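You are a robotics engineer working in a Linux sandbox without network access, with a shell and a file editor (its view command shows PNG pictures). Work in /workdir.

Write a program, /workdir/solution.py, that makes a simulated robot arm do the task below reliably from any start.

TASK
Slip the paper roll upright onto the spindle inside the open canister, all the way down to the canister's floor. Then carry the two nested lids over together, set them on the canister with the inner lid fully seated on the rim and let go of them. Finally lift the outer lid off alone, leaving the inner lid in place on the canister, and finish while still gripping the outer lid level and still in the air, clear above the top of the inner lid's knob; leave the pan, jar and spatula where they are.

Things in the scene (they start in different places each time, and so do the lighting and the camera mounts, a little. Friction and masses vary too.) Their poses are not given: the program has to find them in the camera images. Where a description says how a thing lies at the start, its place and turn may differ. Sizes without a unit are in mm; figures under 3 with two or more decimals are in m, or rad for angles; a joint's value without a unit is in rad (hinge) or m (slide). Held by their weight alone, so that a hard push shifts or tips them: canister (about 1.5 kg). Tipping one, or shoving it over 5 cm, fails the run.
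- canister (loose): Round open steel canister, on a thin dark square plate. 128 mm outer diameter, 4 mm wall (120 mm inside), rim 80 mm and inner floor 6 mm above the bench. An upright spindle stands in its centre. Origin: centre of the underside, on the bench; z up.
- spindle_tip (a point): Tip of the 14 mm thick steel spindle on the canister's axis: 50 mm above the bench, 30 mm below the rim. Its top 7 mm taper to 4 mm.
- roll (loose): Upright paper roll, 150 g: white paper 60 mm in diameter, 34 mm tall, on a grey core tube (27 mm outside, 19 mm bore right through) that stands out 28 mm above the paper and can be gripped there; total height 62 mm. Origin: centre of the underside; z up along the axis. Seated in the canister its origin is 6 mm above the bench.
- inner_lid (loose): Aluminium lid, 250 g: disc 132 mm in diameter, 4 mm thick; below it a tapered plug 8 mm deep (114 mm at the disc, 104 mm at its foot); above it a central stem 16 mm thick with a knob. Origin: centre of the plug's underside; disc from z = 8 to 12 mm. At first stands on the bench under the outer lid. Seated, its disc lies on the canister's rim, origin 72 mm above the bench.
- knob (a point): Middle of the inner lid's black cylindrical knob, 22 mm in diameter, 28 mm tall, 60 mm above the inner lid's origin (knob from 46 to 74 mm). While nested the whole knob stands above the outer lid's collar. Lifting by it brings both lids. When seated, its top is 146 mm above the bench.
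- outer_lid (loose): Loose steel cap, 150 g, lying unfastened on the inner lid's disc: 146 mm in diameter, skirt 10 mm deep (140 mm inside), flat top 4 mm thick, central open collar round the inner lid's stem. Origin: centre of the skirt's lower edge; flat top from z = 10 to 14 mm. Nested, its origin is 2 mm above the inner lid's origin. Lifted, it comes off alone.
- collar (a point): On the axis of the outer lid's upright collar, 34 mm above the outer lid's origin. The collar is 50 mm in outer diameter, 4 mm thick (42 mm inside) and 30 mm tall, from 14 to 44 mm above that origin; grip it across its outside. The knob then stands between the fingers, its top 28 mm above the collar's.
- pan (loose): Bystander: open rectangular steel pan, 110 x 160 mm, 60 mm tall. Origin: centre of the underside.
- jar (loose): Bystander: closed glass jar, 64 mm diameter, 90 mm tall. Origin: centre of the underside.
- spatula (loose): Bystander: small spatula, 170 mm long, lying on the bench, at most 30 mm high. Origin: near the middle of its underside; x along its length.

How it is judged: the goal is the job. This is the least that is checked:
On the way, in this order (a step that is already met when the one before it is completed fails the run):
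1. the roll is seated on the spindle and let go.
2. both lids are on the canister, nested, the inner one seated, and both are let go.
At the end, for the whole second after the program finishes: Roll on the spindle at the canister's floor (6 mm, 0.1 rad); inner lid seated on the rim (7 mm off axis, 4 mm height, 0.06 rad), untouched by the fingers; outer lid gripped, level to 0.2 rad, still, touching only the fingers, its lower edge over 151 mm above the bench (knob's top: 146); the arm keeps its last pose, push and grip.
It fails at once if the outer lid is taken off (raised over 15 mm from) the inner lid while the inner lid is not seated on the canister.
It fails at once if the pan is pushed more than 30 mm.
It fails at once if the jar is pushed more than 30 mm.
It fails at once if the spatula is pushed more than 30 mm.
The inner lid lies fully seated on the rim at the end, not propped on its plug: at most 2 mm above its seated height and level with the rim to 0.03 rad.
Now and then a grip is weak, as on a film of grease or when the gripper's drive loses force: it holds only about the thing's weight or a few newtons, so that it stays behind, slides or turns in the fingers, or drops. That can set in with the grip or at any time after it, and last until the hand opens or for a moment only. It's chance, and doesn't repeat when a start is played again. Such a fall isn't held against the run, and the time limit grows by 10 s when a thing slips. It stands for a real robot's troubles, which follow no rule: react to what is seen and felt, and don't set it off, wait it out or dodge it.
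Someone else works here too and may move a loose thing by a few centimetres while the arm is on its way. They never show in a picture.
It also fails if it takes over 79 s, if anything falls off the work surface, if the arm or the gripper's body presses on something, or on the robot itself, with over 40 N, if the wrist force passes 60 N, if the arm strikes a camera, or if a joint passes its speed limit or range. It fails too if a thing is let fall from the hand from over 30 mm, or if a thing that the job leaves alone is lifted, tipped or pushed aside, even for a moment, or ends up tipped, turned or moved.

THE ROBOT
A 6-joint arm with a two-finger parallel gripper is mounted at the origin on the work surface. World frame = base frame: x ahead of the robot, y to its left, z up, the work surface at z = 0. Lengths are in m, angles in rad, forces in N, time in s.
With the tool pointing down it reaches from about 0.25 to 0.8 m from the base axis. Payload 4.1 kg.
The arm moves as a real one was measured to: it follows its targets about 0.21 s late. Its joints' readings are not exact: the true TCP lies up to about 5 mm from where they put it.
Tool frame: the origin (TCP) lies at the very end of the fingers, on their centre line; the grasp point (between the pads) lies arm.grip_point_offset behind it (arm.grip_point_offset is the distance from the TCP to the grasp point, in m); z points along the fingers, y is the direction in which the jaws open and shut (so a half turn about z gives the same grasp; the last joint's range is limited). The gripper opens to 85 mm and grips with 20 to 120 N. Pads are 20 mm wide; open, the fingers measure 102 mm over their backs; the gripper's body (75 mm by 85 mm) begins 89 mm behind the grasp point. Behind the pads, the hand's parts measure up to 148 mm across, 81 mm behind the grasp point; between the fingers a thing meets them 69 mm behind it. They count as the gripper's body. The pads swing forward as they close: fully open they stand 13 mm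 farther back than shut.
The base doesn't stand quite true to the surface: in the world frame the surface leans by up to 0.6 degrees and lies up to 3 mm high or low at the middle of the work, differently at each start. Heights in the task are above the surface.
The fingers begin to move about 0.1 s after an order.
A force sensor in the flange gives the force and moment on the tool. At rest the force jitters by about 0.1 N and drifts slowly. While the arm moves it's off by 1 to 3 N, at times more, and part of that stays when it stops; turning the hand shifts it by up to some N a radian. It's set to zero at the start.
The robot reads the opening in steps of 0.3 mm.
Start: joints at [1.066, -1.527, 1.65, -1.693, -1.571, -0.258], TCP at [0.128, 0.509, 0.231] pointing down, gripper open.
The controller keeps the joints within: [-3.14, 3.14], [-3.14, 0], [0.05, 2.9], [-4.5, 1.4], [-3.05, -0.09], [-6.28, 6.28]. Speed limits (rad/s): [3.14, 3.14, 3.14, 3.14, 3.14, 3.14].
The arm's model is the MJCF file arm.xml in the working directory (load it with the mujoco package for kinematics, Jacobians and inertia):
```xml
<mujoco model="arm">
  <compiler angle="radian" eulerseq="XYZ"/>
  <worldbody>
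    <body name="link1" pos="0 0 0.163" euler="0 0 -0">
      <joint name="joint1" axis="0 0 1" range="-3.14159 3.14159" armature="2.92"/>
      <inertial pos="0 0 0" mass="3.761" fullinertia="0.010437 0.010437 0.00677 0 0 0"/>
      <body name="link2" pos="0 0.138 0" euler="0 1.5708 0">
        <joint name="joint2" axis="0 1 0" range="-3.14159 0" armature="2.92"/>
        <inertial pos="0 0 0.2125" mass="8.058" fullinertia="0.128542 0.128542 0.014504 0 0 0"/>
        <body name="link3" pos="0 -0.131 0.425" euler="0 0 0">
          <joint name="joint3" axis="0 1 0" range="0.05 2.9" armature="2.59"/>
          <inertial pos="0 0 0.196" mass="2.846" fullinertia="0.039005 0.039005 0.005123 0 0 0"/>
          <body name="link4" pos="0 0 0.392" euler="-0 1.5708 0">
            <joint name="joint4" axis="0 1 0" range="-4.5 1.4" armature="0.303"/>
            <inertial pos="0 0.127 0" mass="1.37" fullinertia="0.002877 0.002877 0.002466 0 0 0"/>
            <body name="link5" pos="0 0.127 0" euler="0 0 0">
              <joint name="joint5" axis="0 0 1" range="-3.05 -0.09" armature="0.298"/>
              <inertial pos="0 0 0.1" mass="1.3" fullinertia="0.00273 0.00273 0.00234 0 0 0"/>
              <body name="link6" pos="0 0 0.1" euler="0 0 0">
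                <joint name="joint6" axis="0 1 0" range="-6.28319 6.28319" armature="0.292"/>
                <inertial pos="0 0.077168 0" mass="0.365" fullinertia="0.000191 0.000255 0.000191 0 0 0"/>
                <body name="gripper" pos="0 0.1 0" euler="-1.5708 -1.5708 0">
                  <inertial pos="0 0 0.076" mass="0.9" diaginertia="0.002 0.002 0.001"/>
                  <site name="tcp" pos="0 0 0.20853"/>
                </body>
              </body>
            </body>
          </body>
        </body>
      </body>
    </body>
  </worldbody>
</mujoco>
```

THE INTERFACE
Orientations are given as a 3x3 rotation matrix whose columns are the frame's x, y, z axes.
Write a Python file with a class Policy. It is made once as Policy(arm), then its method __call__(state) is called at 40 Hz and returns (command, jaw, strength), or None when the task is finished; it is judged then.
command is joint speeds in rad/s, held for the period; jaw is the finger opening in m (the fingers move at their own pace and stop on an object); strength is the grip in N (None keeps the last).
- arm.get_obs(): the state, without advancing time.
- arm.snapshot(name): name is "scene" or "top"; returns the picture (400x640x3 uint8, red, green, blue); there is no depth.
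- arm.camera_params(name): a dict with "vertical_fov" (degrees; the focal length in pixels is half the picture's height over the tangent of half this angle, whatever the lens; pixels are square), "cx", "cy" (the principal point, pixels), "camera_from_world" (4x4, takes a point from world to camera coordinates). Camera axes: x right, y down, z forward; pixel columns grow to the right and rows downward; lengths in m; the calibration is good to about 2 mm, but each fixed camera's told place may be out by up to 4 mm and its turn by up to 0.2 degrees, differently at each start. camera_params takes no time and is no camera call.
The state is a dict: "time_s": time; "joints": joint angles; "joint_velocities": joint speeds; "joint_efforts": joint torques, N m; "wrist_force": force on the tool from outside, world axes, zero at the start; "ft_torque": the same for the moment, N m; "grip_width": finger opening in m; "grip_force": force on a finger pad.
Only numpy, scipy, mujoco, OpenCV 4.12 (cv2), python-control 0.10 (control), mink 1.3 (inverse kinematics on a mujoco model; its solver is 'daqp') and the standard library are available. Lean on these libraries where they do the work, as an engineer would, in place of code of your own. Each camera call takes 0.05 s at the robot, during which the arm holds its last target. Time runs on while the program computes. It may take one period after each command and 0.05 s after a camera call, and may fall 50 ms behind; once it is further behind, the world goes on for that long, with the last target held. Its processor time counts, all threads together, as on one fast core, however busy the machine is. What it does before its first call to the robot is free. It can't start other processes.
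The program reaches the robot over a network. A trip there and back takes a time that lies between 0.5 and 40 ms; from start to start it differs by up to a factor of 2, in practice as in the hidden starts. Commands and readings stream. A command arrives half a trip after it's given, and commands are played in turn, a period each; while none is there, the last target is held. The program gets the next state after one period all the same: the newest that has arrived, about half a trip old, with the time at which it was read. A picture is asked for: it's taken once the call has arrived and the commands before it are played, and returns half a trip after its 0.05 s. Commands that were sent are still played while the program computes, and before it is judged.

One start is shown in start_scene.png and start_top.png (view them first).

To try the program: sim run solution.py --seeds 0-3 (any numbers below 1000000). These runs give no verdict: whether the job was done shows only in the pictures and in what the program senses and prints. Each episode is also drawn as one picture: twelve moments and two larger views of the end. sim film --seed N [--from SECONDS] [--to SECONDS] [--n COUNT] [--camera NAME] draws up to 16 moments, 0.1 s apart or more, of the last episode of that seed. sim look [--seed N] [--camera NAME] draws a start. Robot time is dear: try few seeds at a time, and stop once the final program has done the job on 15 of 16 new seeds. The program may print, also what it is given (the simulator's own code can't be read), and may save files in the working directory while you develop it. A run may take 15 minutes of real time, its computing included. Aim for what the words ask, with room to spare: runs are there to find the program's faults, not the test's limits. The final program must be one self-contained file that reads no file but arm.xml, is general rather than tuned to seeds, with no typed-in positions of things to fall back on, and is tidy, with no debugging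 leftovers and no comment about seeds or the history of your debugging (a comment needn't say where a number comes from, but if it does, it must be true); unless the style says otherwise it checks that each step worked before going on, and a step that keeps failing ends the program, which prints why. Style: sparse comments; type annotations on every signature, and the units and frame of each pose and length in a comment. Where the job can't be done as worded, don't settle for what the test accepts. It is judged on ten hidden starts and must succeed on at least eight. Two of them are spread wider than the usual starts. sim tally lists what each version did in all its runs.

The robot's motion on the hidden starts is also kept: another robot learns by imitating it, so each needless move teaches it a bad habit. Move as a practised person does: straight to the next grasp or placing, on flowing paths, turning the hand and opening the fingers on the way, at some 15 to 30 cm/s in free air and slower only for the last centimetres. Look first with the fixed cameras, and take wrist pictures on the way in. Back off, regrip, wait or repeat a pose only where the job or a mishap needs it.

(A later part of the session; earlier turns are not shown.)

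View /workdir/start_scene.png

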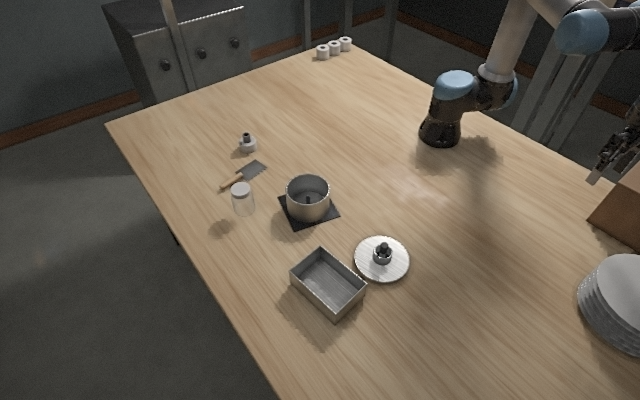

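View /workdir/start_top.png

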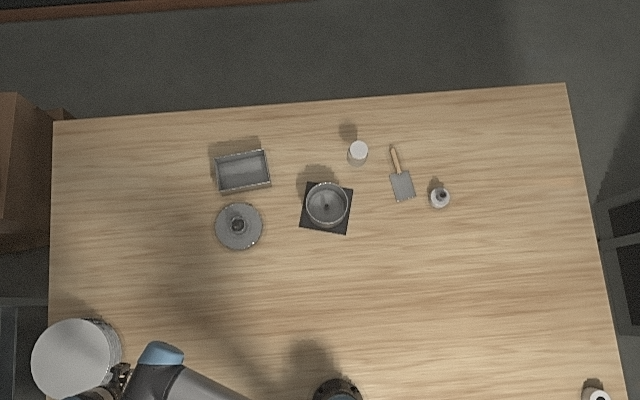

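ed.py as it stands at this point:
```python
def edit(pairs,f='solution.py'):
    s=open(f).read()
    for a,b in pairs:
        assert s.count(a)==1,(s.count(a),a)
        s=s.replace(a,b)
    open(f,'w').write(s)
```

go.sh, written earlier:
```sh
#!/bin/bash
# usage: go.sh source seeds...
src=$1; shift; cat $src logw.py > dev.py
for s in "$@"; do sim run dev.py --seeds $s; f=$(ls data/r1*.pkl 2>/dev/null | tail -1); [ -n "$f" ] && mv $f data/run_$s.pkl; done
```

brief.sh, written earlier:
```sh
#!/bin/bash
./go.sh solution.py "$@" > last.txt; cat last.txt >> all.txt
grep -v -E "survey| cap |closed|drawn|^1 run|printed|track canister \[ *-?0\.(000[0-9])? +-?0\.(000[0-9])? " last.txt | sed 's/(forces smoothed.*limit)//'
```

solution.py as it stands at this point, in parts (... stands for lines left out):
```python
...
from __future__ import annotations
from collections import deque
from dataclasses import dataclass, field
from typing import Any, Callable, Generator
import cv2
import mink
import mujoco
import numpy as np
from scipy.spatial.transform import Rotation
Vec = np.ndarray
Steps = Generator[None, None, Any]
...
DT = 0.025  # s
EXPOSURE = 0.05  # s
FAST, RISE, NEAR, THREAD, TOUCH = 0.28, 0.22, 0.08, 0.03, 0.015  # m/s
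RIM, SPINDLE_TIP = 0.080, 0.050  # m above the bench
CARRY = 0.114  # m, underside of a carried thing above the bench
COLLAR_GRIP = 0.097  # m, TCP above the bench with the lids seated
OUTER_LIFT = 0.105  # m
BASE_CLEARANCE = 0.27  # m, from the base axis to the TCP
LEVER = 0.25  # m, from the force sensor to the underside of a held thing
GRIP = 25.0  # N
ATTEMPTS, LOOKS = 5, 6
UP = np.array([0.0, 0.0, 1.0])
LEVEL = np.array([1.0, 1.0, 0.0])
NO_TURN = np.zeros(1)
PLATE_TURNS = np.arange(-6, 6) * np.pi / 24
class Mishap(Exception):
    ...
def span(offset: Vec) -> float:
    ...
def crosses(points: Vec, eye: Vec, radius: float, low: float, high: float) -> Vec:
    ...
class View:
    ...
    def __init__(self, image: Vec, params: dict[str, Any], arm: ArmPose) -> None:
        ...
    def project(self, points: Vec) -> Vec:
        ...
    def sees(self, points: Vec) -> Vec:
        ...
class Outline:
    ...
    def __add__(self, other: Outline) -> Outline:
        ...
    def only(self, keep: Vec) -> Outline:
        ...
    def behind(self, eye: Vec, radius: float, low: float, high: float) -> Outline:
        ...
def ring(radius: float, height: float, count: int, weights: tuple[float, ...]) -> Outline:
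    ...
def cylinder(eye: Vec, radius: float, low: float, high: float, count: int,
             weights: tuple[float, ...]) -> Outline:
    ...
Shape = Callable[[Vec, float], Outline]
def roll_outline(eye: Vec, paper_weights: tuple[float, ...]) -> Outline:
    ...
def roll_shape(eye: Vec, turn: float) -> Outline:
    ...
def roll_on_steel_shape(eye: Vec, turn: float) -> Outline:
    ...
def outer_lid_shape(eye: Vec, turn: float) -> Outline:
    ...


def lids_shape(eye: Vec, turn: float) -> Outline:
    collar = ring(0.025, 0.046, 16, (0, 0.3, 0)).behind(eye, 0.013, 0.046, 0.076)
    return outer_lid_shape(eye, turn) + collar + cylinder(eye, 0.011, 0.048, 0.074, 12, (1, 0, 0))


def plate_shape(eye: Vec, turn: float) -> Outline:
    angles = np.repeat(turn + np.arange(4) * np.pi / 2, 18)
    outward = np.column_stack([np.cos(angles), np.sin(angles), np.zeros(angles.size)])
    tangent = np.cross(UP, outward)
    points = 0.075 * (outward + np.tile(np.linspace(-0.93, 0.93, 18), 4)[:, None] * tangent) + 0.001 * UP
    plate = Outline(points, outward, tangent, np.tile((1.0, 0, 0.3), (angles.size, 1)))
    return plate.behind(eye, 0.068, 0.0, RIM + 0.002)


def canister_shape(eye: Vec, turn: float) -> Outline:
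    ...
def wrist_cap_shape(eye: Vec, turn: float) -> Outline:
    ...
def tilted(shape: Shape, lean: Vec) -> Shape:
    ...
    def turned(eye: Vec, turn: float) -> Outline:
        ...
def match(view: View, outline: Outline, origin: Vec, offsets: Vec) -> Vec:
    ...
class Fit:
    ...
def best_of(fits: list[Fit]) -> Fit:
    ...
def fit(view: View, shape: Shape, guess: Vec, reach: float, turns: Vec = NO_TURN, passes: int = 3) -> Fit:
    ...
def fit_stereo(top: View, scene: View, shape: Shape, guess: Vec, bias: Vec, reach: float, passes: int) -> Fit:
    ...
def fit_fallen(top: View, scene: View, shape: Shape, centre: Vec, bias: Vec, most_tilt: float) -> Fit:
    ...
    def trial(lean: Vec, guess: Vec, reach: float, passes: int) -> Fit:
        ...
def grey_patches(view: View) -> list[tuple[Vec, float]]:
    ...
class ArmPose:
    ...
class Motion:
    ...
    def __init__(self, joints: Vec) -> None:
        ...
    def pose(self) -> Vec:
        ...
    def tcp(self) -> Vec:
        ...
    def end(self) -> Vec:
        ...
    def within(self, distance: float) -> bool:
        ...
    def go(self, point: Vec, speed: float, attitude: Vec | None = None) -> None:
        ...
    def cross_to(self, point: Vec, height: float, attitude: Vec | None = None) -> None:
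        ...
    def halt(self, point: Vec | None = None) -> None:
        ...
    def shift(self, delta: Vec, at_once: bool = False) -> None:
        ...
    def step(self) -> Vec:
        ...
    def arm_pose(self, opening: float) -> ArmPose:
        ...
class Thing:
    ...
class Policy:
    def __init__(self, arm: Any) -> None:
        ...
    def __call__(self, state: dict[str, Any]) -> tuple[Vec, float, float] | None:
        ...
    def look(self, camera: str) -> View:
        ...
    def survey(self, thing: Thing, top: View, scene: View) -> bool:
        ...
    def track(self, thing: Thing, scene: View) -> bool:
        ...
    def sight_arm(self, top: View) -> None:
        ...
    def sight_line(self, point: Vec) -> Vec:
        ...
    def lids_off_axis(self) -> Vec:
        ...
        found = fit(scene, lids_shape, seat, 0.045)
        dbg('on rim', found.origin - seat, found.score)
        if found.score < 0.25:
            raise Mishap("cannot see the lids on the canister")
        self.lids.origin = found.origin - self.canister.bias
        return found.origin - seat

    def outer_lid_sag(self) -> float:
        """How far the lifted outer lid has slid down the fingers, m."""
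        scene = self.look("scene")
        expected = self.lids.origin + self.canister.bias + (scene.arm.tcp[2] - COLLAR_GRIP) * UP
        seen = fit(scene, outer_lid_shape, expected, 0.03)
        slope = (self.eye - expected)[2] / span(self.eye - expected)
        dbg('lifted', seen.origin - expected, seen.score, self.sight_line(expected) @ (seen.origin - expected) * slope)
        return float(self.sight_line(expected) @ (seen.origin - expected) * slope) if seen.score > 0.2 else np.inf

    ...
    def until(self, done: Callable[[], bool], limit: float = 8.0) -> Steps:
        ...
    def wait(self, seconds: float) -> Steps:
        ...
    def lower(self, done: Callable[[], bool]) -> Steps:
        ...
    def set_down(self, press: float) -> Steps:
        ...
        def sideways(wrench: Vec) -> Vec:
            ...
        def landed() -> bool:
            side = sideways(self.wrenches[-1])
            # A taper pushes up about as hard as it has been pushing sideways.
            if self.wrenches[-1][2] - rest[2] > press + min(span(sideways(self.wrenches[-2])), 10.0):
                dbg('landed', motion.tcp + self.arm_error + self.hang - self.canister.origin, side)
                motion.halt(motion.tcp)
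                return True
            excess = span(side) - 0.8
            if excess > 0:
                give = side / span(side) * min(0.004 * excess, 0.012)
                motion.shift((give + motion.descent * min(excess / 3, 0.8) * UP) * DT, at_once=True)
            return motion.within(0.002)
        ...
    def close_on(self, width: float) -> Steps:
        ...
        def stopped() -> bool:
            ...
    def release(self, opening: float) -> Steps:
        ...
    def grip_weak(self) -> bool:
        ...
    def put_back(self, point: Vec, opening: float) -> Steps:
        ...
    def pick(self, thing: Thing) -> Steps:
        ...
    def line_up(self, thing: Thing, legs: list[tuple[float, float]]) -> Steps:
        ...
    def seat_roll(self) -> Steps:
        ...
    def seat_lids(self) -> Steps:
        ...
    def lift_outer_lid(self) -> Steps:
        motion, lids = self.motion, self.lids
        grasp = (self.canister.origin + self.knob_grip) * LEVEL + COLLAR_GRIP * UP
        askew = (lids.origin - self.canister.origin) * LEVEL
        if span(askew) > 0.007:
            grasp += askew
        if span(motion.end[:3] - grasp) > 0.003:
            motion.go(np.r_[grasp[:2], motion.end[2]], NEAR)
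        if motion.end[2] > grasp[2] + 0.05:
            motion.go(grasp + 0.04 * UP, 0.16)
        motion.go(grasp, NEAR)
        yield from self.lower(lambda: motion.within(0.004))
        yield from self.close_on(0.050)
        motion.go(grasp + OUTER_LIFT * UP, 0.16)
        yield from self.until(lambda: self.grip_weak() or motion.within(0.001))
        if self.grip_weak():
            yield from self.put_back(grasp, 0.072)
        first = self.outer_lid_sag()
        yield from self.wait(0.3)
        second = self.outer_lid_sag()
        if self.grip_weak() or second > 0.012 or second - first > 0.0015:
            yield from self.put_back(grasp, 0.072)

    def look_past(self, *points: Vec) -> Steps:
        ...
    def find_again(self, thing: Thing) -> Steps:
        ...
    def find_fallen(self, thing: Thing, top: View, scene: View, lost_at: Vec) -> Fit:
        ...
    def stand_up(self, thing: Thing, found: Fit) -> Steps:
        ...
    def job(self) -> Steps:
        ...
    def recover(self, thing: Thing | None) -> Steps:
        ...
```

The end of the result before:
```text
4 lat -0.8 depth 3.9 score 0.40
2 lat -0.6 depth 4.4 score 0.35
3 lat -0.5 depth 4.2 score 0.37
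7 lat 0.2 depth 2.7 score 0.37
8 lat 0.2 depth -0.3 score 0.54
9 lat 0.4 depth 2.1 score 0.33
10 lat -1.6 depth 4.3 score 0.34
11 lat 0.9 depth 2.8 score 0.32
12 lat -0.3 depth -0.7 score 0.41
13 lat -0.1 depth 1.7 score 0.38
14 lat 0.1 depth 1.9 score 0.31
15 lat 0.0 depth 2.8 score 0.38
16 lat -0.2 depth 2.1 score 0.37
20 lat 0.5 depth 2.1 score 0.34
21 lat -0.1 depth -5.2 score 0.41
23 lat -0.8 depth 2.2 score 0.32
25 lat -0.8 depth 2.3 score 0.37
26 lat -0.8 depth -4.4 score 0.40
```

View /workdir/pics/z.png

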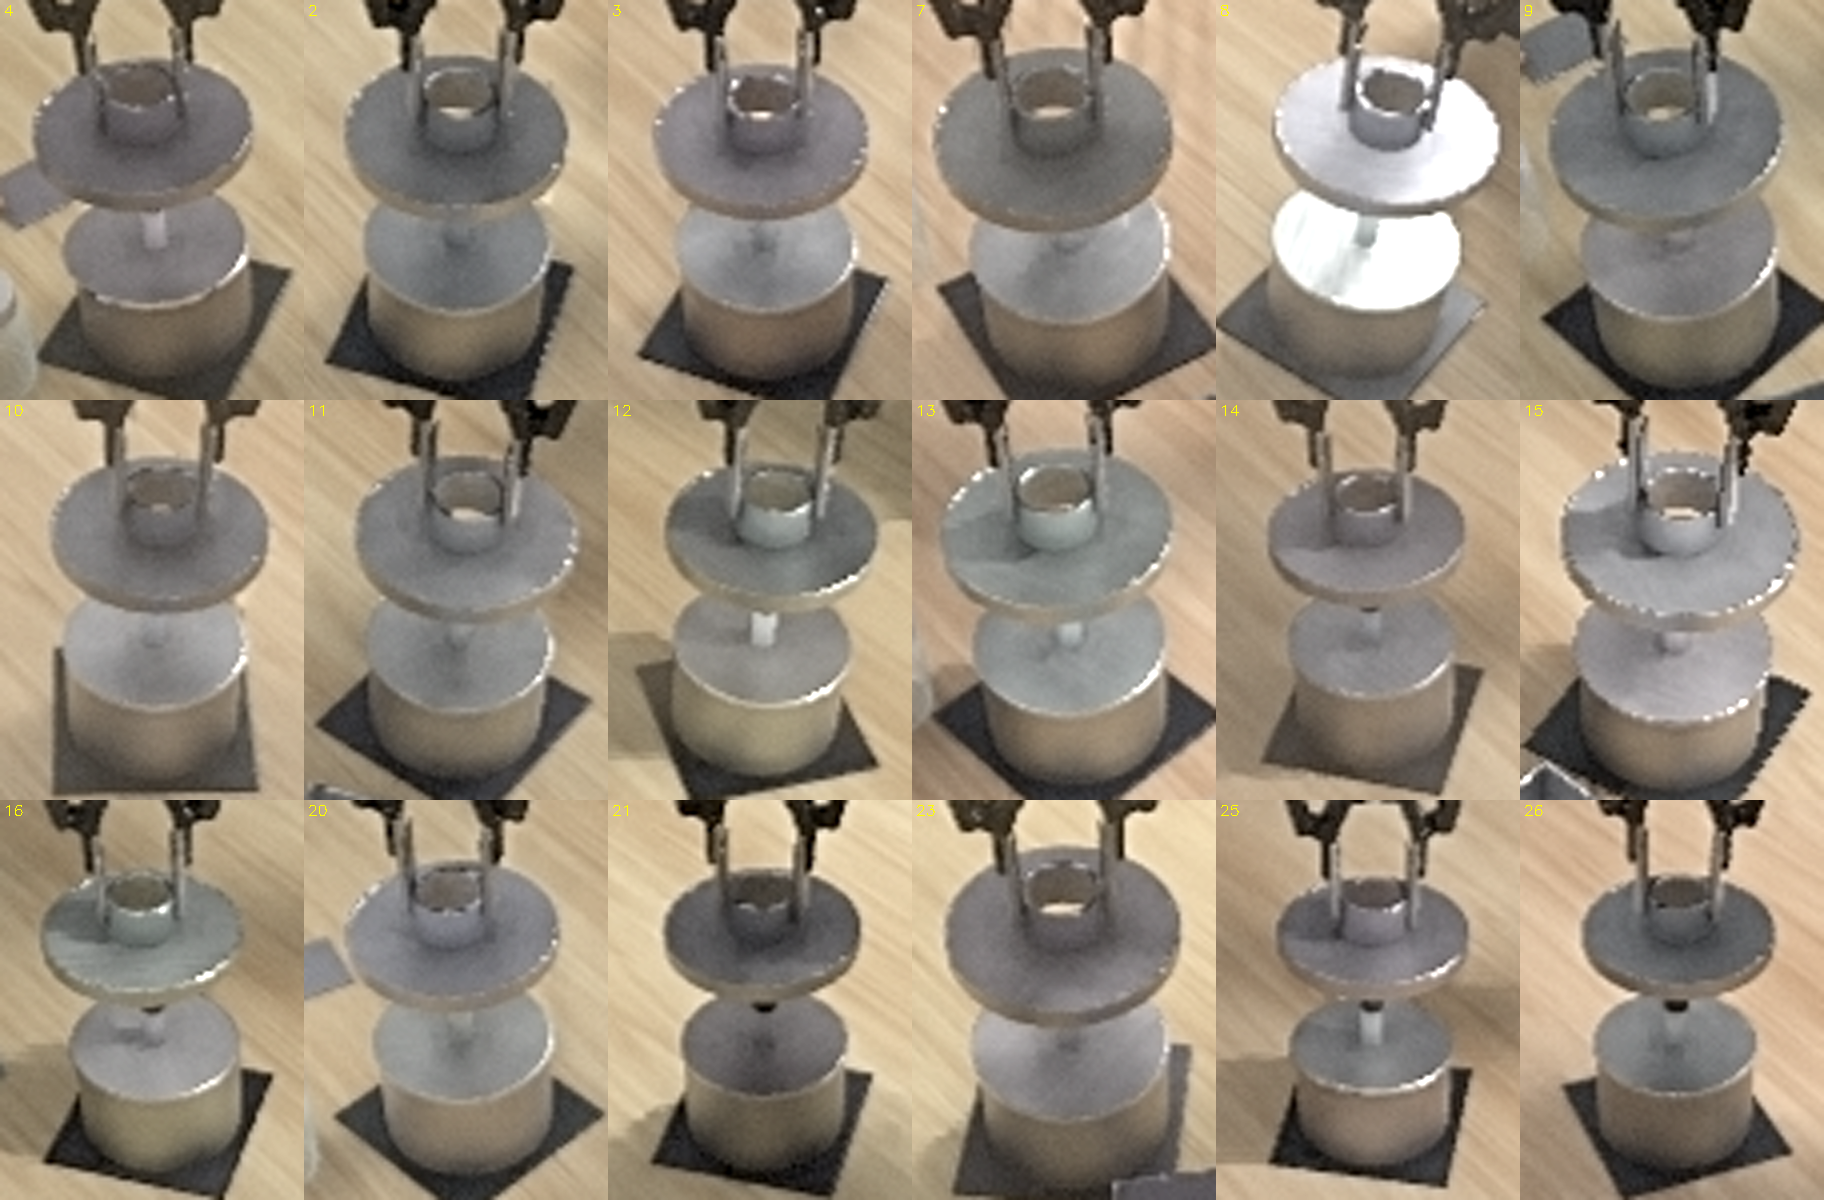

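```bash
cd /workdir; python - <<'E'
from ed import edit
edit([
("LEVER = 0.25  # m, from the force sensor to the underside of a held thing","LEVER = 0.35  # m: wrist moment per newton of sideways force on a held thing"),
("press + min(span(sideways(self.wrenches[-2])), 10.0)","press + min(1.4 * span(sideways(self.wrenches[-2])), 10.0)"),
("# A taper pushes up about as hard as it has been pushing sideways.","# A taper pushes up in step with its sideways push, which is no landing."),
("span(side) - 0.8","span(side) - 0.6"),("min(0.004 * excess, 0.012)","min(0.0055 * excess, 0.012)"),("min(excess / 3, 0.8)","min(excess / 2, 0.8)"),
('''def plate_shape(''','''def inner_lid_shape(eye: Vec, turn: float) -> Outline:
    """The inner lid's disc, partly hidden by the lifted outer lid."""
    return ring(0.066, 0.012, 72, (0, 0.5, 0.7)).behind(eye, 0.076, OUTER_LIFT, OUTER_LIFT + 0.017)


def plate_shape('''),
('''    def outer_lid_sag(self) -> float:
        """How far the lifted outer lid has slid down the fingers, m."""
        scene = self.look("scene")
''','''    def outer_lid_sag(self, scene: View) -> float:
        """How far the lifted outer lid has slid down the fingers, m."""
'''),
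('''        first = self.outer_lid_sag()
        yield from self.wait(0.3)
        second = self.outer_lid_sag()
''','''        first = self.outer_lid_sag(self.look("scene"))
        yield from self.wait(0.3)
        scene = self.look("scene")
        second = self.outer_lid_sag(scene)
'''),
('''second - first > 0.0015:
            yield from self.put_back(grasp, 0.072)
''','''second - first > 0.002:
            yield from self.put_back(grasp, 0.072)
        seat = self.canister.origin + self.canister.bias + lids.seat * UP
        inner = fit(scene, inner_lid_shape, seat, 0.021)
        dbg('inner', inner.origin - seat, inner.score)
        if inner.score > 0.22 and span(inner.origin - seat) < 0.008:
            print("Done: the inner lid is on the canister and the outer lid is held above it.")
        else:
            print("The outer lid is off, but the inner lid is not seen in its seat.")
'''),
])
E
cp solution.py work.py; sed -i 's/go.sh solution.py/go.sh work.py/' brief.sh
cat > build.sh <<'E'
grep -v -E '^\s*(dbg|REC)\(' work.py > solution.py
E
sh build.sh; ./brief.sh 30 31 32; awk 'length>120{print FILENAME": "FNR}' solution.py; sed -n '395,900p' solution.py
```

```text
seed 30: ran (22.32 s, 0.16 s of it while the program computed)
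  peaks : {'wrist_N': 14.79, 'joint_speed': 0.32}
    4.16 track roll [0.0013 0.001  0.    ] 0.4095
    5.41 HANG roll lat -0.0004 depth 0.0001
    8.08 HOVER roll lat 0.0011 depth 0.0004 0.5028 z 0.102 gap [-0.0019 -0.0041]
    11.08 landed [ 0.0008 -0.0007  0.0053] [-3.336   0.7359  0.    ]
    13.04 track lids [ 0.0003 -0.0003  0.    ] 0.4476
    14.34 HANG lids lat -0.0011 depth -0.0001
    16.27 HOVER lids lat 0.0012 depth -0.0024 0.4344 z 0.1022 gap [-0.0011  0.0042]
    17.64 landed [0.0012 0.0001 0.0732] [-2.0484  2.0525  0.    ]
    17.69 on rim [-0.0013 -0.0027  0.    ] 0.4238
    17.94 on rim [-0.0013 -0.0023  0.    ] 0.4225
    20.67 lifted [0.0007 0.0013 0.    ] 0.4015 0.0014
    21.02 lifted [0.001  0.0007 0.    ] 0.3912 0.0011
    21.02 inner [0.0003 0.001  0.    ] 0.3976
    Done: the inner lid is on the canister and the outer lid is held above it.
seed 31: ran (23.26 s, 0.14 s of it while the program computed)
  peaks : {'wrist_N': 17.46, 'joint_speed': 0.23}; upsets: ['roll was moved 18 mm at 1.8 s']
    2.57 track roll [0.0003 0.0183 0.    ] 0.423
    2.92 track roll [0. 0. 0.] 0.4247
    4.30 HANG roll lat -0.0016 depth -0.0001
    seat_roll: the grip was too weak
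    5.42 track roll [-0.0003  0.0003  0.    ] 0.4156
    5.53 track roll [0. 0. 0.] 0.4175
    6.00 HANG roll lat -0.0013 depth -0.0004
    8.68 HOVER roll lat -0.0001 depth 0.0017 0.464 z 0.1021 gap [-0.0001  0.0048]
    11.70 landed [-0.0005 -0.0003  0.0049] [-3.0361  1.599   0.    ]
    13.80 track lids [-0.0003  0.      0.    ] 0.4208
    15.11 HANG lids lat -0.0015 depth 0.0
    17.16 HOVER lids lat -0.0006 depth 0.002 0.3792 z 0.1028 gap [-0.0013 -0.0048]
    18.53 landed [-0.0011 -0.0001  0.0733] [-2.0082  0.0345  0.    ]
    18.58 on rim [0.     0.0007 0.    ] 0.3899
    18.83 on rim [0.001  0.0013 0.    ] 0.4073
    21.58 lifted [-0.001 -0.002  0.   ] 0.3684 -0.0018
    21.96 lifted [-0.0003 -0.002   0.    ] 0.3558 -0.0015
    21.96 inner [0.0027 0.0027 0.    ] 0.3614
    Done: the inner lid is on the canister and the outer lid is held above it.
seed 32: ran (21.72 s, 0.14 s of it while the program computed)
  peaks : {'wrist_N': 17.27, 'joint_speed': 0.26}
    3.89 track roll [0.0003 0.0003 0.    ] 0.4814
    5.14 HANG roll lat -0.0012 depth -0.0
    7.44 HOVER roll lat 0.0005 depth 0.0026 0.452 z 0.1019 gap [-0.0009 -0.0044]
    10.39 landed [-0.0002 -0.0009  0.0061] [-4.2071  0.719   0.    ]
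    12.38 track lids [0.0003 0.0003 0.    ] 0.4648
    13.68 HANG lids lat 0.0018 depth -0.0002
    15.62 HOVER lids lat -0.003 depth -0.001 0.4337 z 0.1024 gap [-0.0024  0.0039]
    17.05 landed [-0.0023  0.0021  0.0723] [-2.2047  0.3076  0.    ]
    17.10 on rim [ 0.0003 -0.001   0.    ] 0.4151
    17.35 on rim [ 0.0007 -0.001   0.    ] 0.4192
    20.07 lifted [-0.001   0.0007  0.    ] 0.4329 -0.0001
    20.43 lifted [-0.0007  0.0013  0.    ] 0.4319 0.0006
    20.43 inner [0.002  0.0003 0.    ] 0.3873
    Done: the inner lid is on the canister and the outer lid is held above it.
        spheres = np.vstack([np.column_stack([np.linspace(a, b, 8), np.full(8, r)]) for a, b, r in rods])
        return ArmPose(tcp, links[6].copy(), spheres)


@dataclass
class Thing:
    name: str
    shape: Shape
    grip_height: float = 0.0  # m, TCP above the origin
    grip_width: float = 0.0  # m
    height: float = 0.0  # m
    seat: float = 0.0  # m, origin above the bench when seated
    origin: Vec = field(default_factory=lambda: np.zeros(3))  # world by the top camera, m
    bias: Vec = field(default_factory=lambda: np.zeros(3))  # world, m: its place by the scene camera, less origin
    turn: float = 0.0  # rad about z
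    home: Vec = field(default_factory=lambda: np.zeros(3))  # world, m: where it was first seen
    score: float = 0.0  # of its fit in the scene picture when it was found


class Policy:
    def __init__(self, arm: Any) -> None:
        self.arm = arm
        self.state = arm.get_obs()
        self.motion = Motion(self.state["joints"])
        self.eye = np.linalg.inv(arm.camera_params("scene")["camera_from_world"])[:3, 3]  # world, m
        self.roll = Thing("roll", roll_shape, grip_height=0.044, grip_width=0.027, height=0.062, seat=0.006)
        self.lids = Thing("lids", lids_shape, grip_height=0.056, grip_width=0.022, height=0.074, seat=0.072)
        self.canister = Thing("canister", plate_shape)
        self.jaw = 0.06  # m
        self.held_width: float | None = None  # m
        self.arm_error = np.zeros(3)  # world, m: the hand by the top camera, less by the joints
        self.hang = np.zeros(3)  # world, m: the held thing's origin, less the hand's place
        self.placings = 0  # tries at seating the thing now held
        self.knob_grip = np.zeros(3)  # world, m: the TCP on the seated knob, less the canister's origin
        self.wrenches: deque[Vec] = deque(maxlen=10)
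        self.pad_forces: deque[float] = deque(maxlen=3)
        self.steps = self.job()

    def __call__(self, state: dict[str, Any]) -> tuple[Vec, float, float] | None:
        self.state = state
        self.motion.measured.update(state["joints"])
        self.wrenches.append(np.r_[state["wrist_force"], state["ft_torque"]])
        self.pad_forces.append(state["grip_force"])
        try:
            next(self.steps)
        except StopIteration:
            return None
        except Mishap as why:
            print(f"Giving up: {why}")
            return None
        return self.motion.step(), self.jaw, GRIP

    # Seeing

    def look(self, camera: str) -> View:
        before = self.state
        image = self.arm.snapshot(camera)
        after = self.state = self.arm.get_obs()
        back = EXPOSURE / max(after["time_s"] - before["time_s"], EXPOSURE)
        self.motion.measured.update(after["joints"] + back * (before["joints"] - after["joints"]))
        arm = self.motion.arm_pose(after["grip_width"])
        self.motion.measured.update(after["joints"])
        view = View(image, self.arm.camera_params(camera), arm)
        if camera == "scene" and self.canister.score:
            view.canister = self.canister.origin + self.canister.bias
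        return view

    def survey(self, thing: Thing, top: View, scene: View) -> bool:
        """Looks for a thing standing anywhere on the bench."""
        square = thing is self.canister
        shape, turns = (canister_shape, PLATE_TURNS) if square else (thing.shape, NO_TURN)
        fits = []
        for centre, radius in grey_patches(top):
            if (radius < 0.05) if thing is self.roll else (radius > 0.03):
                above = fit(top, shape, centre, 0.03, turns, passes=2)
                aslant = fit(scene, shape, above.origin, 0.027, np.array([above.turn]), passes=2)
                fits.append(Fit((above.score + aslant.score) / 2, above.origin, above.turn))
        best = best_of(fits)
        if best.score < 0.29:
            return False
        turns = best.turn + np.array([-0.03, 0.0, 0.03]) if square else NO_TURN
        above, aslant = (fit(view, thing.shape, best.origin, reach, turns)
                         for view, reach in ((top, 0.006), (scene, 0.027)))
        if not thing.score:
            thing.home = above.origin
        thing.origin, thing.bias = above.origin, aslant.origin - above.origin
        thing.turn, thing.score = aslant.turn, aslant.score
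        if square:
            scene.canister = aslant.origin
        return True

    def track(self, thing: Thing, scene: View) -> bool:
        """Updates a standing thing's place; returns whether it has moved since it was last seen."""
        guess = thing.origin + thing.bias
        found = fit(scene, thing.shape, guess, 0.006, np.array([thing.turn]))
        if found.score < 0.9 * thing.score:
            turns = thing.turn + PLATE_TURNS if thing is self.canister else NO_TURN
            anywhere = fit(scene, thing.shape, guess, 0.075, turns)
            if anywhere.score > found.score + 0.06:
                found = anywhere
        if found.score < 0.55 * thing.score:
            raise Mishap(f"lost sight of the {thing.name}")
        moved = bool(span(scene.project(found.origin) - scene.project(guess)) > 1.1)  # pixels
        if moved:
            thing.origin = found.origin - thing.bias
        thing.bias, thing.turn = found.origin - thing.origin, found.turn
        return moved

    def sight_arm(self, top: View) -> None:
        """Measures the arm's error from its wrist cap, which nothing hides from above."""
        top.arm.spheres = np.zeros((0, 4))
        cap = fit(top, wrist_cap_shape, top.arm.wrist, 0.021)
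        if cap.score > 0.25:
            self.arm_error = cap.origin - top.arm.wrist

    def sight_line(self, point: Vec) -> Vec:
        """Level unit vector from point (world, m) to the scene camera."""
        return (self.eye - point) * LEVEL / span(self.eye - point)

    def lids_off_axis(self) -> Vec:
        """Finds the lids on the canister; returns their offset from its axis (world, m)."""
        scene = self.look("scene")
        self.track(self.canister, scene)
        seat = self.canister.origin + self.canister.bias + self.lids.seat * UP
        found = fit(scene, lids_shape, seat, 0.045)
        if found.score < 0.25:
            raise Mishap("cannot see the lids on the canister")
        self.lids.origin = found.origin - self.canister.bias
        return found.origin - seat

    def outer_lid_sag(self, scene: View) -> float:
        """How far the lifted outer lid has slid down the fingers, m."""
        expected = self.lids.origin + self.canister.bias + (scene.arm.tcp[2] - COLLAR_GRIP) * UP
        seen = fit(scene, outer_lid_shape, expected, 0.03)
        slope = (self.eye - expected)[2] / span(self.eye - expected)
        return float(self.sight_line(expected) @ (seen.origin - expected) * slope) if seen.score > 0.2 else np.inf

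    # Moving and feeling

    def until(self, done: Callable[[], bool], limit: float = 8.0) -> Steps:
        """Carries on until done, for at most limit seconds, watching the grip."""
        deadline = self.state["time_s"] + limit
        while not done():
            if self.state["time_s"] > deadline:
                raise Mishap("the arm or the fingers did not arrive")
            yield
            if self.held_width is not None and self.state["grip_width"] < self.held_width - 0.008:
                self.held_width = None
                raise Mishap("the load slipped out of the fingers")

    def wait(self, seconds: float) -> Steps:
        end = self.state["time_s"] + seconds
        yield from self.until(lambda: self.state["time_s"] >= end)

    def lower(self, done: Callable[[], bool]) -> Steps:
        """Follows the path until done, stopping if the hand comes down on something."""
        rest = np.mean(self.wrenches, axis=0)[2]
        yield from self.until(lambda: done() or self.wrenches[-1][2] - rest > 10.0)
        if not done():
            self.motion.halt(self.motion.tcp + 0.004 * UP)
            raise Mishap("the hand met something on its way down")

    def set_down(self, press: float) -> Steps:
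        """Follows the path down, giving way sideways, until the load bears press (N) squarely."""
        motion, rest = self.motion, np.mean(self.wrenches, axis=0)

        def sideways(wrench: Vec) -> Vec:
            # The moment shows this force with less noise than the force reading does.
            return np.cross(UP, wrench[3:] - rest[3:]) / LEVER

        def landed() -> bool:
            side = sideways(self.wrenches[-1])
            # A taper pushes up in step with its sideways push, which is no landing.
            if self.wrenches[-1][2] - rest[2] > press + min(1.4 * span(sideways(self.wrenches[-2])), 10.0):
                motion.halt(motion.tcp)
                return True
            excess = span(side) - 0.6
            if excess > 0:
                give = side / span(side) * min(0.0055 * excess, 0.012)
                motion.shift((give + motion.descent * min(excess / 2, 0.8) * UP) * DT, at_once=True)
            return motion.within(0.002)
        yield from self.until(landed)

    def close_on(self, width: float) -> Steps:
        """Grips a part of the given width, m."""
        self.jaw = 0.0
        yield from self.wait(0.2)
        widths = deque([1.0], maxlen=3)

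        def stopped() -> bool:
            widths.append(self.state["grip_width"])
            return np.ptp(widths) < 0.0005
        yield from self.until(stopped, 2.0)
        if not -0.006 < widths[-1] - width < 0.004:
            raise Mishap(f"the fingers closed to {widths[-1] * 1e3:.0f} mm, not {width * 1e3:.0f} mm")
        self.held_width = widths[-1]

    def release(self, opening: float) -> Steps:
        """Opens the fingers to opening (m); returns once they are off the load."""
        clear = min(self.state["grip_width"] + 0.010, opening - 0.003)
        self.held_width, self.jaw = None, opening
        yield from self.until(lambda: self.state["grip_width"] > clear, 2.0)

    def grip_weak(self) -> bool:
        return max(self.pad_forces) < 0.6 * GRIP

    def put_back(self, point: Vec, opening: float) -> Steps:
        """Returns a badly held load to where the TCP took it (world, m) and opens to opening (m)."""
        motion = self.motion
        motion.halt(motion.tcp)
        if motion.tcp[2] > point[2] + 0.035:
            motion.go(point + 0.03 * UP, 0.15)
        motion.go(point, THREAD)
        yield from self.lower(lambda: motion.tcp[2] < point[2] + 0.03)
        yield from self.set_down(5.0)
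        yield from self.release(opening)
        raise Mishap("the grip was too weak")

    def pick(self, thing: Thing) -> Steps:
        """Grips an upright thing and starts it towards the canister."""
        motion = self.motion
        # The jaws stand square to the scene camera, so that it sees the thing between them.
        line = self.sight_line((thing.origin + self.canister.origin) / 2)
        attitude = np.array([np.arctan2(line[1], line[0]), 0.0, 0.0])
        self.jaw = 0.06
        for looks in range(LOOKS):
            goal = thing.origin - self.arm_error
            hover = goal + (thing.height + 0.03) * UP
            if span(motion.end[:3] - goal) > 0.01:
                motion.cross_to(goal, hover[2] + (0.035 if span(motion.end[:3] - goal) > 0.07 else 0.0), attitude)
            if looks or motion.end[2] > hover[2]:
                motion.go(hover, 0.16, attitude)
            motion.go(goal + thing.grip_height * UP, NEAR, attitude)
            yield from self.wait(0.2 if looks else 0.0)
            yield from self.lower(lambda: motion.pose[2] < hover[2] and span(motion.tcp - goal) < 0.012)
            self.sight_arm(self.look("top"))
            if not self.track(thing, self.look("scene")):
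                break
            motion.halt()
        else:
            raise Mishap(f"the {thing.name} would not stay put")
        motion.shift(thing.origin - self.arm_error - goal)
        yield from self.lower(lambda: motion.within(0.004))
        try:
            yield from self.close_on(thing.grip_width)
        except Mishap:
            if self.state["grip_width"] > thing.grip_width + 0.015:
                thing.grip_height += 0.005  # the tips caught the wider part below
            raise
        scene, jaws = self.look("scene"), np.cross(UP, line)
        pushed = fit(scene, thing.shape, thing.origin + thing.bias, 0.009).origin - thing.origin - thing.bias
        thing.origin = thing.origin + (pushed @ jaws) * jaws
        taken, self.placings = scene.arm.tcp, 0
        self.hang = thing.origin - taken - self.arm_error
        motion.cross_to(self.canister.origin - self.hang - self.arm_error, CARRY - self.hang[2])
        yield from self.until(lambda: self.grip_weak() or motion.pose[2] > motion.end[2] - 0.03)
        if self.grip_weak():
            yield from self.put_back(taken, 0.05)

    def line_up(self, thing: Thing, legs: list[tuple[float, float]]) -> Steps:
        """Brings the held thing onto the canister's axis and starts it down legs, each the height of
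        its origin above the bench (m) and a speed (m/s)."""
        motion, canister = self.motion, self.canister
        for looks in range(LOOKS):
            goal = canister.origin - self.hang - self.arm_error
            if looks or span(motion.end[:3] - goal) > 0.005 or motion.end[2] < goal[2] + RIM + 0.015:
                motion.cross_to(goal, goal[2] + RIM + 0.026)
            for height, speed in [(RIM + 0.014, 0.06)] + legs:
                motion.go(goal + height * UP, speed)
            yield from self.wait(0.2)
            yield from self.until(lambda: motion.pose[2] < goal[2] + RIM + 0.017 and motion.descent > 0
                                  and span(motion.tcp - goal) < 0.008)
            top, scene = self.look("top"), self.look("scene")
            self.sight_arm(top)
            if not self.track(canister, scene):
                break
            motion.halt()
        else:
            raise Mishap("the canister would not stay put")
        expected = scene.arm.tcp + self.arm_error + self.hang + canister.bias
        seen = fit(scene, roll_on_steel_shape if thing is self.roll else lids_shape, expected, 0.021)
        error, line = seen.origin - expected, self.sight_line(goal)
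        depth = error @ line
        # Along the line of sight an offset looks the same as a change in height, so it is only
        # believed in full after a miss.
        self.placings += 1
        if self.placings % 2:
            error -= (depth - np.clip(0.3 * depth, -0.0015, 0.0015)) * line
        if seen.score < 0.2:
            error *= 0.0
        motion.shift((canister.origin - self.hang - self.arm_error - error - goal) * LEVEL)

    # The job

    def seat_roll(self) -> Steps:
        motion, roll = self.motion, self.roll
        if self.held_width is None:
            yield from self.pick(roll)
        legs = [(SPINDLE_TIP + 0.016, NEAR), (roll.seat + 0.012, THREAD), (roll.seat - 0.016, TOUCH)]
        yield from self.line_up(roll, legs)
        yield from self.lower(lambda: motion.tcp[2] + self.hang[2] < SPINDLE_TIP + 0.024)
        yield from self.set_down(5.0)
        if motion.tcp[2] + self.hang[2] > roll.seat + 0.022:
            raise Mishap("the roll missed the spindle")
        yield from self.release(0.06)

    def seat_lids(self) -> Steps:
        if self.held_width is None:
            yield from self.pick(self.lids)
        yield from self.line_up(self.lids, [(RIM + 0.008, THREAD), (self.lids.seat - 0.016, TOUCH)])
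        yield from self.set_down(6.0)
        held = self.lids_off_axis()
        if span(held) > 0.007:
            raise Mishap("the lids stand on the rim, not in it")
        self.knob_grip = self.motion.lead[:3] - self.canister.origin
        yield from self.release(0.072)
        loose = self.lids_off_axis()
        if span(loose) > 0.007 or span(loose - held) > 0.004:
            raise Mishap("the lids did not stay seated")

    def lift_outer_lid(self) -> Steps:
        motion, lids = self.motion, self.lids
        grasp = (self.canister.origin + self.knob_grip) * LEVEL + COLLAR_GRIP * UP
        askew = (lids.origin - self.canister.origin) * LEVEL
        if span(askew) > 0.007:
            grasp += askew
        if span(motion.end[:3] - grasp) > 0.003:
            motion.go(np.r_[grasp[:2], motion.end[2]], NEAR)
        if motion.end[2] > grasp[2] + 0.05:
            motion.go(grasp + 0.04 * UP, 0.16)
        motion.go(grasp, NEAR)
        yield from self.lower(lambda: motion.within(0.004))
        yield from self.close_on(0.050)
        motion.go(grasp + OUTER_LIFT * UP, 0.16)
        yield from self.until(lambda: self.grip_weak() or motion.within(0.001))
        if self.grip_weak():
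            yield from self.put_back(grasp, 0.072)
        first = self.outer_lid_sag(self.look("scene"))
        yield from self.wait(0.3)
        scene = self.look("scene")
        second = self.outer_lid_sag(scene)
        if self.grip_weak() or second > 0.012 or second - first > 0.002:
            yield from self.put_back(grasp, 0.072)
        seat = self.canister.origin + self.canister.bias + lids.seat * UP
        inner = fit(scene, inner_lid_shape, seat, 0.021)
        if inner.score > 0.22 and span(inner.origin - seat) < 0.008:
            print("Done: the inner lid is on the canister and the outer lid is held above it.")
        else:
            print("The outer lid is off, but the inner lid is not seen in its seat.")

    def look_past(self, *points: Vec) -> Steps:
        """Swings the arm to the right of points (world, m); returns the top and scene views."""
        bearing = min(np.arctan2(p[1], p[0]) for p in points) - 0.7
        aside = 0.42 * np.array([np.cos(bearing), np.sin(bearing)])
        self.motion.cross_to(aside, 0.19, np.array([self.motion.end[3], 0.0, 0.0]))
        yield from self.until(lambda: self.motion.within(0.01))
        return self.look("top"), self.look("scene")

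    def find_again(self, thing: Thing) -> Steps:
        """Finds a thing that the hand missed or lost; returns whether it fell into its seat."""
        motion, canister = self.motion, self.canister
        yield from self.release(0.06)
        if span(motion.tcp - thing.origin) < 0.05 and not thing.origin[2]:
            yield from self.wait(0.2)
            scene = self.look("scene")
            if fit(scene, thing.shape, thing.origin + thing.bias, 0.06).score > 0.32:
                self.track(thing, scene)
                return False
        lost_at = motion.tcp * LEVEL
        for _ in range(2):
            top, scene = yield from self.look_past(motion.tcp, canister.origin)
            self.track(canister, scene)
            if self.survey(thing, top, scene):
                return False
            found = self.find_fallen(thing, top, scene, lost_at)
            if span(found.lean) < 0.15 and abs(found.origin[2] - thing.seat) < 0.012:
                off_axis = span(found.origin - canister.origin)
                if thing is self.roll and off_axis < 0.008:
                    return True
                if thing is self.lids and off_axis < 0.05:
                    thing.origin, thing.bias = found.origin, canister.bias
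                    return False
            yield from self.stand_up(thing, found)
            lost_at = thing.home
        raise Mishap(f"cannot stand the {thing.name} up")

    def find_fallen(self, thing: Thing, top: View, scene: View, lost_at: Vec) -> Fit:
        """Pose of a thing that isn't standing on the bench, lost above lost_at (world, m)."""
        canister = self.canister
        if thing is self.lids:
            places = [(lids_shape, centre) for centre in (lost_at, 1.6 * lost_at - 0.6 * canister.origin)]
        else:
            places = [(roll_shape, centre) for centre, radius in grey_patches(top) if radius < 0.04]
            places = sorted(places, key=lambda place: span(place[1] - lost_at))[:3]
            places.append((roll_on_steel_shape, canister.origin))
        most_tilt = 0.8 if thing is self.lids else np.pi / 2
        fits = [fit_fallen(top, scene, shape, centre + 0.04 * UP, canister.bias, most_tilt) for shape, centre in places]
        found = best_of(fits)
        if found.score < 0.27:
            raise Mishap(f"cannot find the {thing.name}")
        return found

    def stand_up(self, thing: Thing, found: Fit) -> Steps:
        """Takes a fallen thing and sets it down where it first stood, upright or nearly so."""
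        motion, home = self.motion, thing.home
        tilt = span(found.lean)
        hinge = found.lean / max(tilt, 1e-6)
        # The jaws close along the hinge. A roll that is let go at a slant rocks onto its base.
        yaw = (np.arctan2(-hinge[0], hinge[1]) - motion.end[3] + np.pi / 2) % np.pi - np.pi / 2 + motion.end[3]
        first = min(tilt, 0.6 if thing is self.lids else 0.35)
        walled = thing is self.roll and span(found.origin - self.canister.origin) < 0.05
        if walled:
            first = 0.0
        last = max(first - tilt, -0.65)
        axis, shaft = (Rotation.from_rotvec(angle * hinge).apply(UP) for angle in (tilt, first))
        grasp = found.origin + (thing.grip_height + 0.007) * axis - 0.007 * shaft
        if walled:
            outward = (grasp - self.canister.origin) * LEVEL
            grasp -= outward * max(0.0, 1 - 0.036 / span(outward)) - 0.003 * UP
        grasp -= self.arm_error
        self.jaw = 0.042 if walled else 0.055
        motion.cross_to(grasp + 0.06 * shaft, 0.19, np.r_[yaw, first * hinge[:2]])
        motion.go(grasp + 0.06 * shaft, 0.16)
        motion.go(grasp, 0.04)
        yield from self.lower(lambda: motion.within(0.003))
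        yield from self.close_on(thing.grip_width)
        motion.cross_to(home, 0.21, np.r_[yaw, last * hinge[:2]])
        motion.go(home + (thing.grip_height + 0.035) * UP, 0.16)
        motion.go(home + (thing.grip_height - 0.015) * UP, 0.025)
        yield from self.until(lambda: len(motion.legs) < 2 and motion.tcp[2] < thing.grip_height + 0.032)
        yield from self.set_down(5.0)
        yield from self.release(0.07)
        yield from self.wait(0.2)

    def job(self) -> Steps:
        top, scene = self.look("top"), self.look("scene")
        hidden = [thing for thing in (self.canister, self.roll, self.lids) if not self.survey(thing, top, scene)]
        if hidden:
            top, scene = yield from self.look_past(self.motion.tcp)
        for thing in hidden:
            if not self.survey(thing, top, scene):
                raise Mishap(f"cannot find the {thing.name}")
        for step, thing in ((self.seat_roll, self.roll), (self.seat_lids, self.lids), (self.lift_outer_lid, None)):
            for attempt in range(ATTEMPTS):
                try:
                    if attempt and self.held_width is None and (yield from self.recover(thing)):
                        break
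                    yield from step()
                    break
                except Mishap as why:
                    print(f"{step.__name__}: {why}")
                    self.motion.halt()
            else:
                raise Mishap(f"{step.__name__} keeps failing")

    def recover(self, thing: Thing | None) -> Steps:
        """Gets ready to try again with an empty hand; returns whether the step is done already."""
        if thing is not None:
            return (yield from self.find_again(thing))
        yield from self.release(0.072)
        yield from self.wait(0.3)
        self.lids_off_axis()
        return False
```

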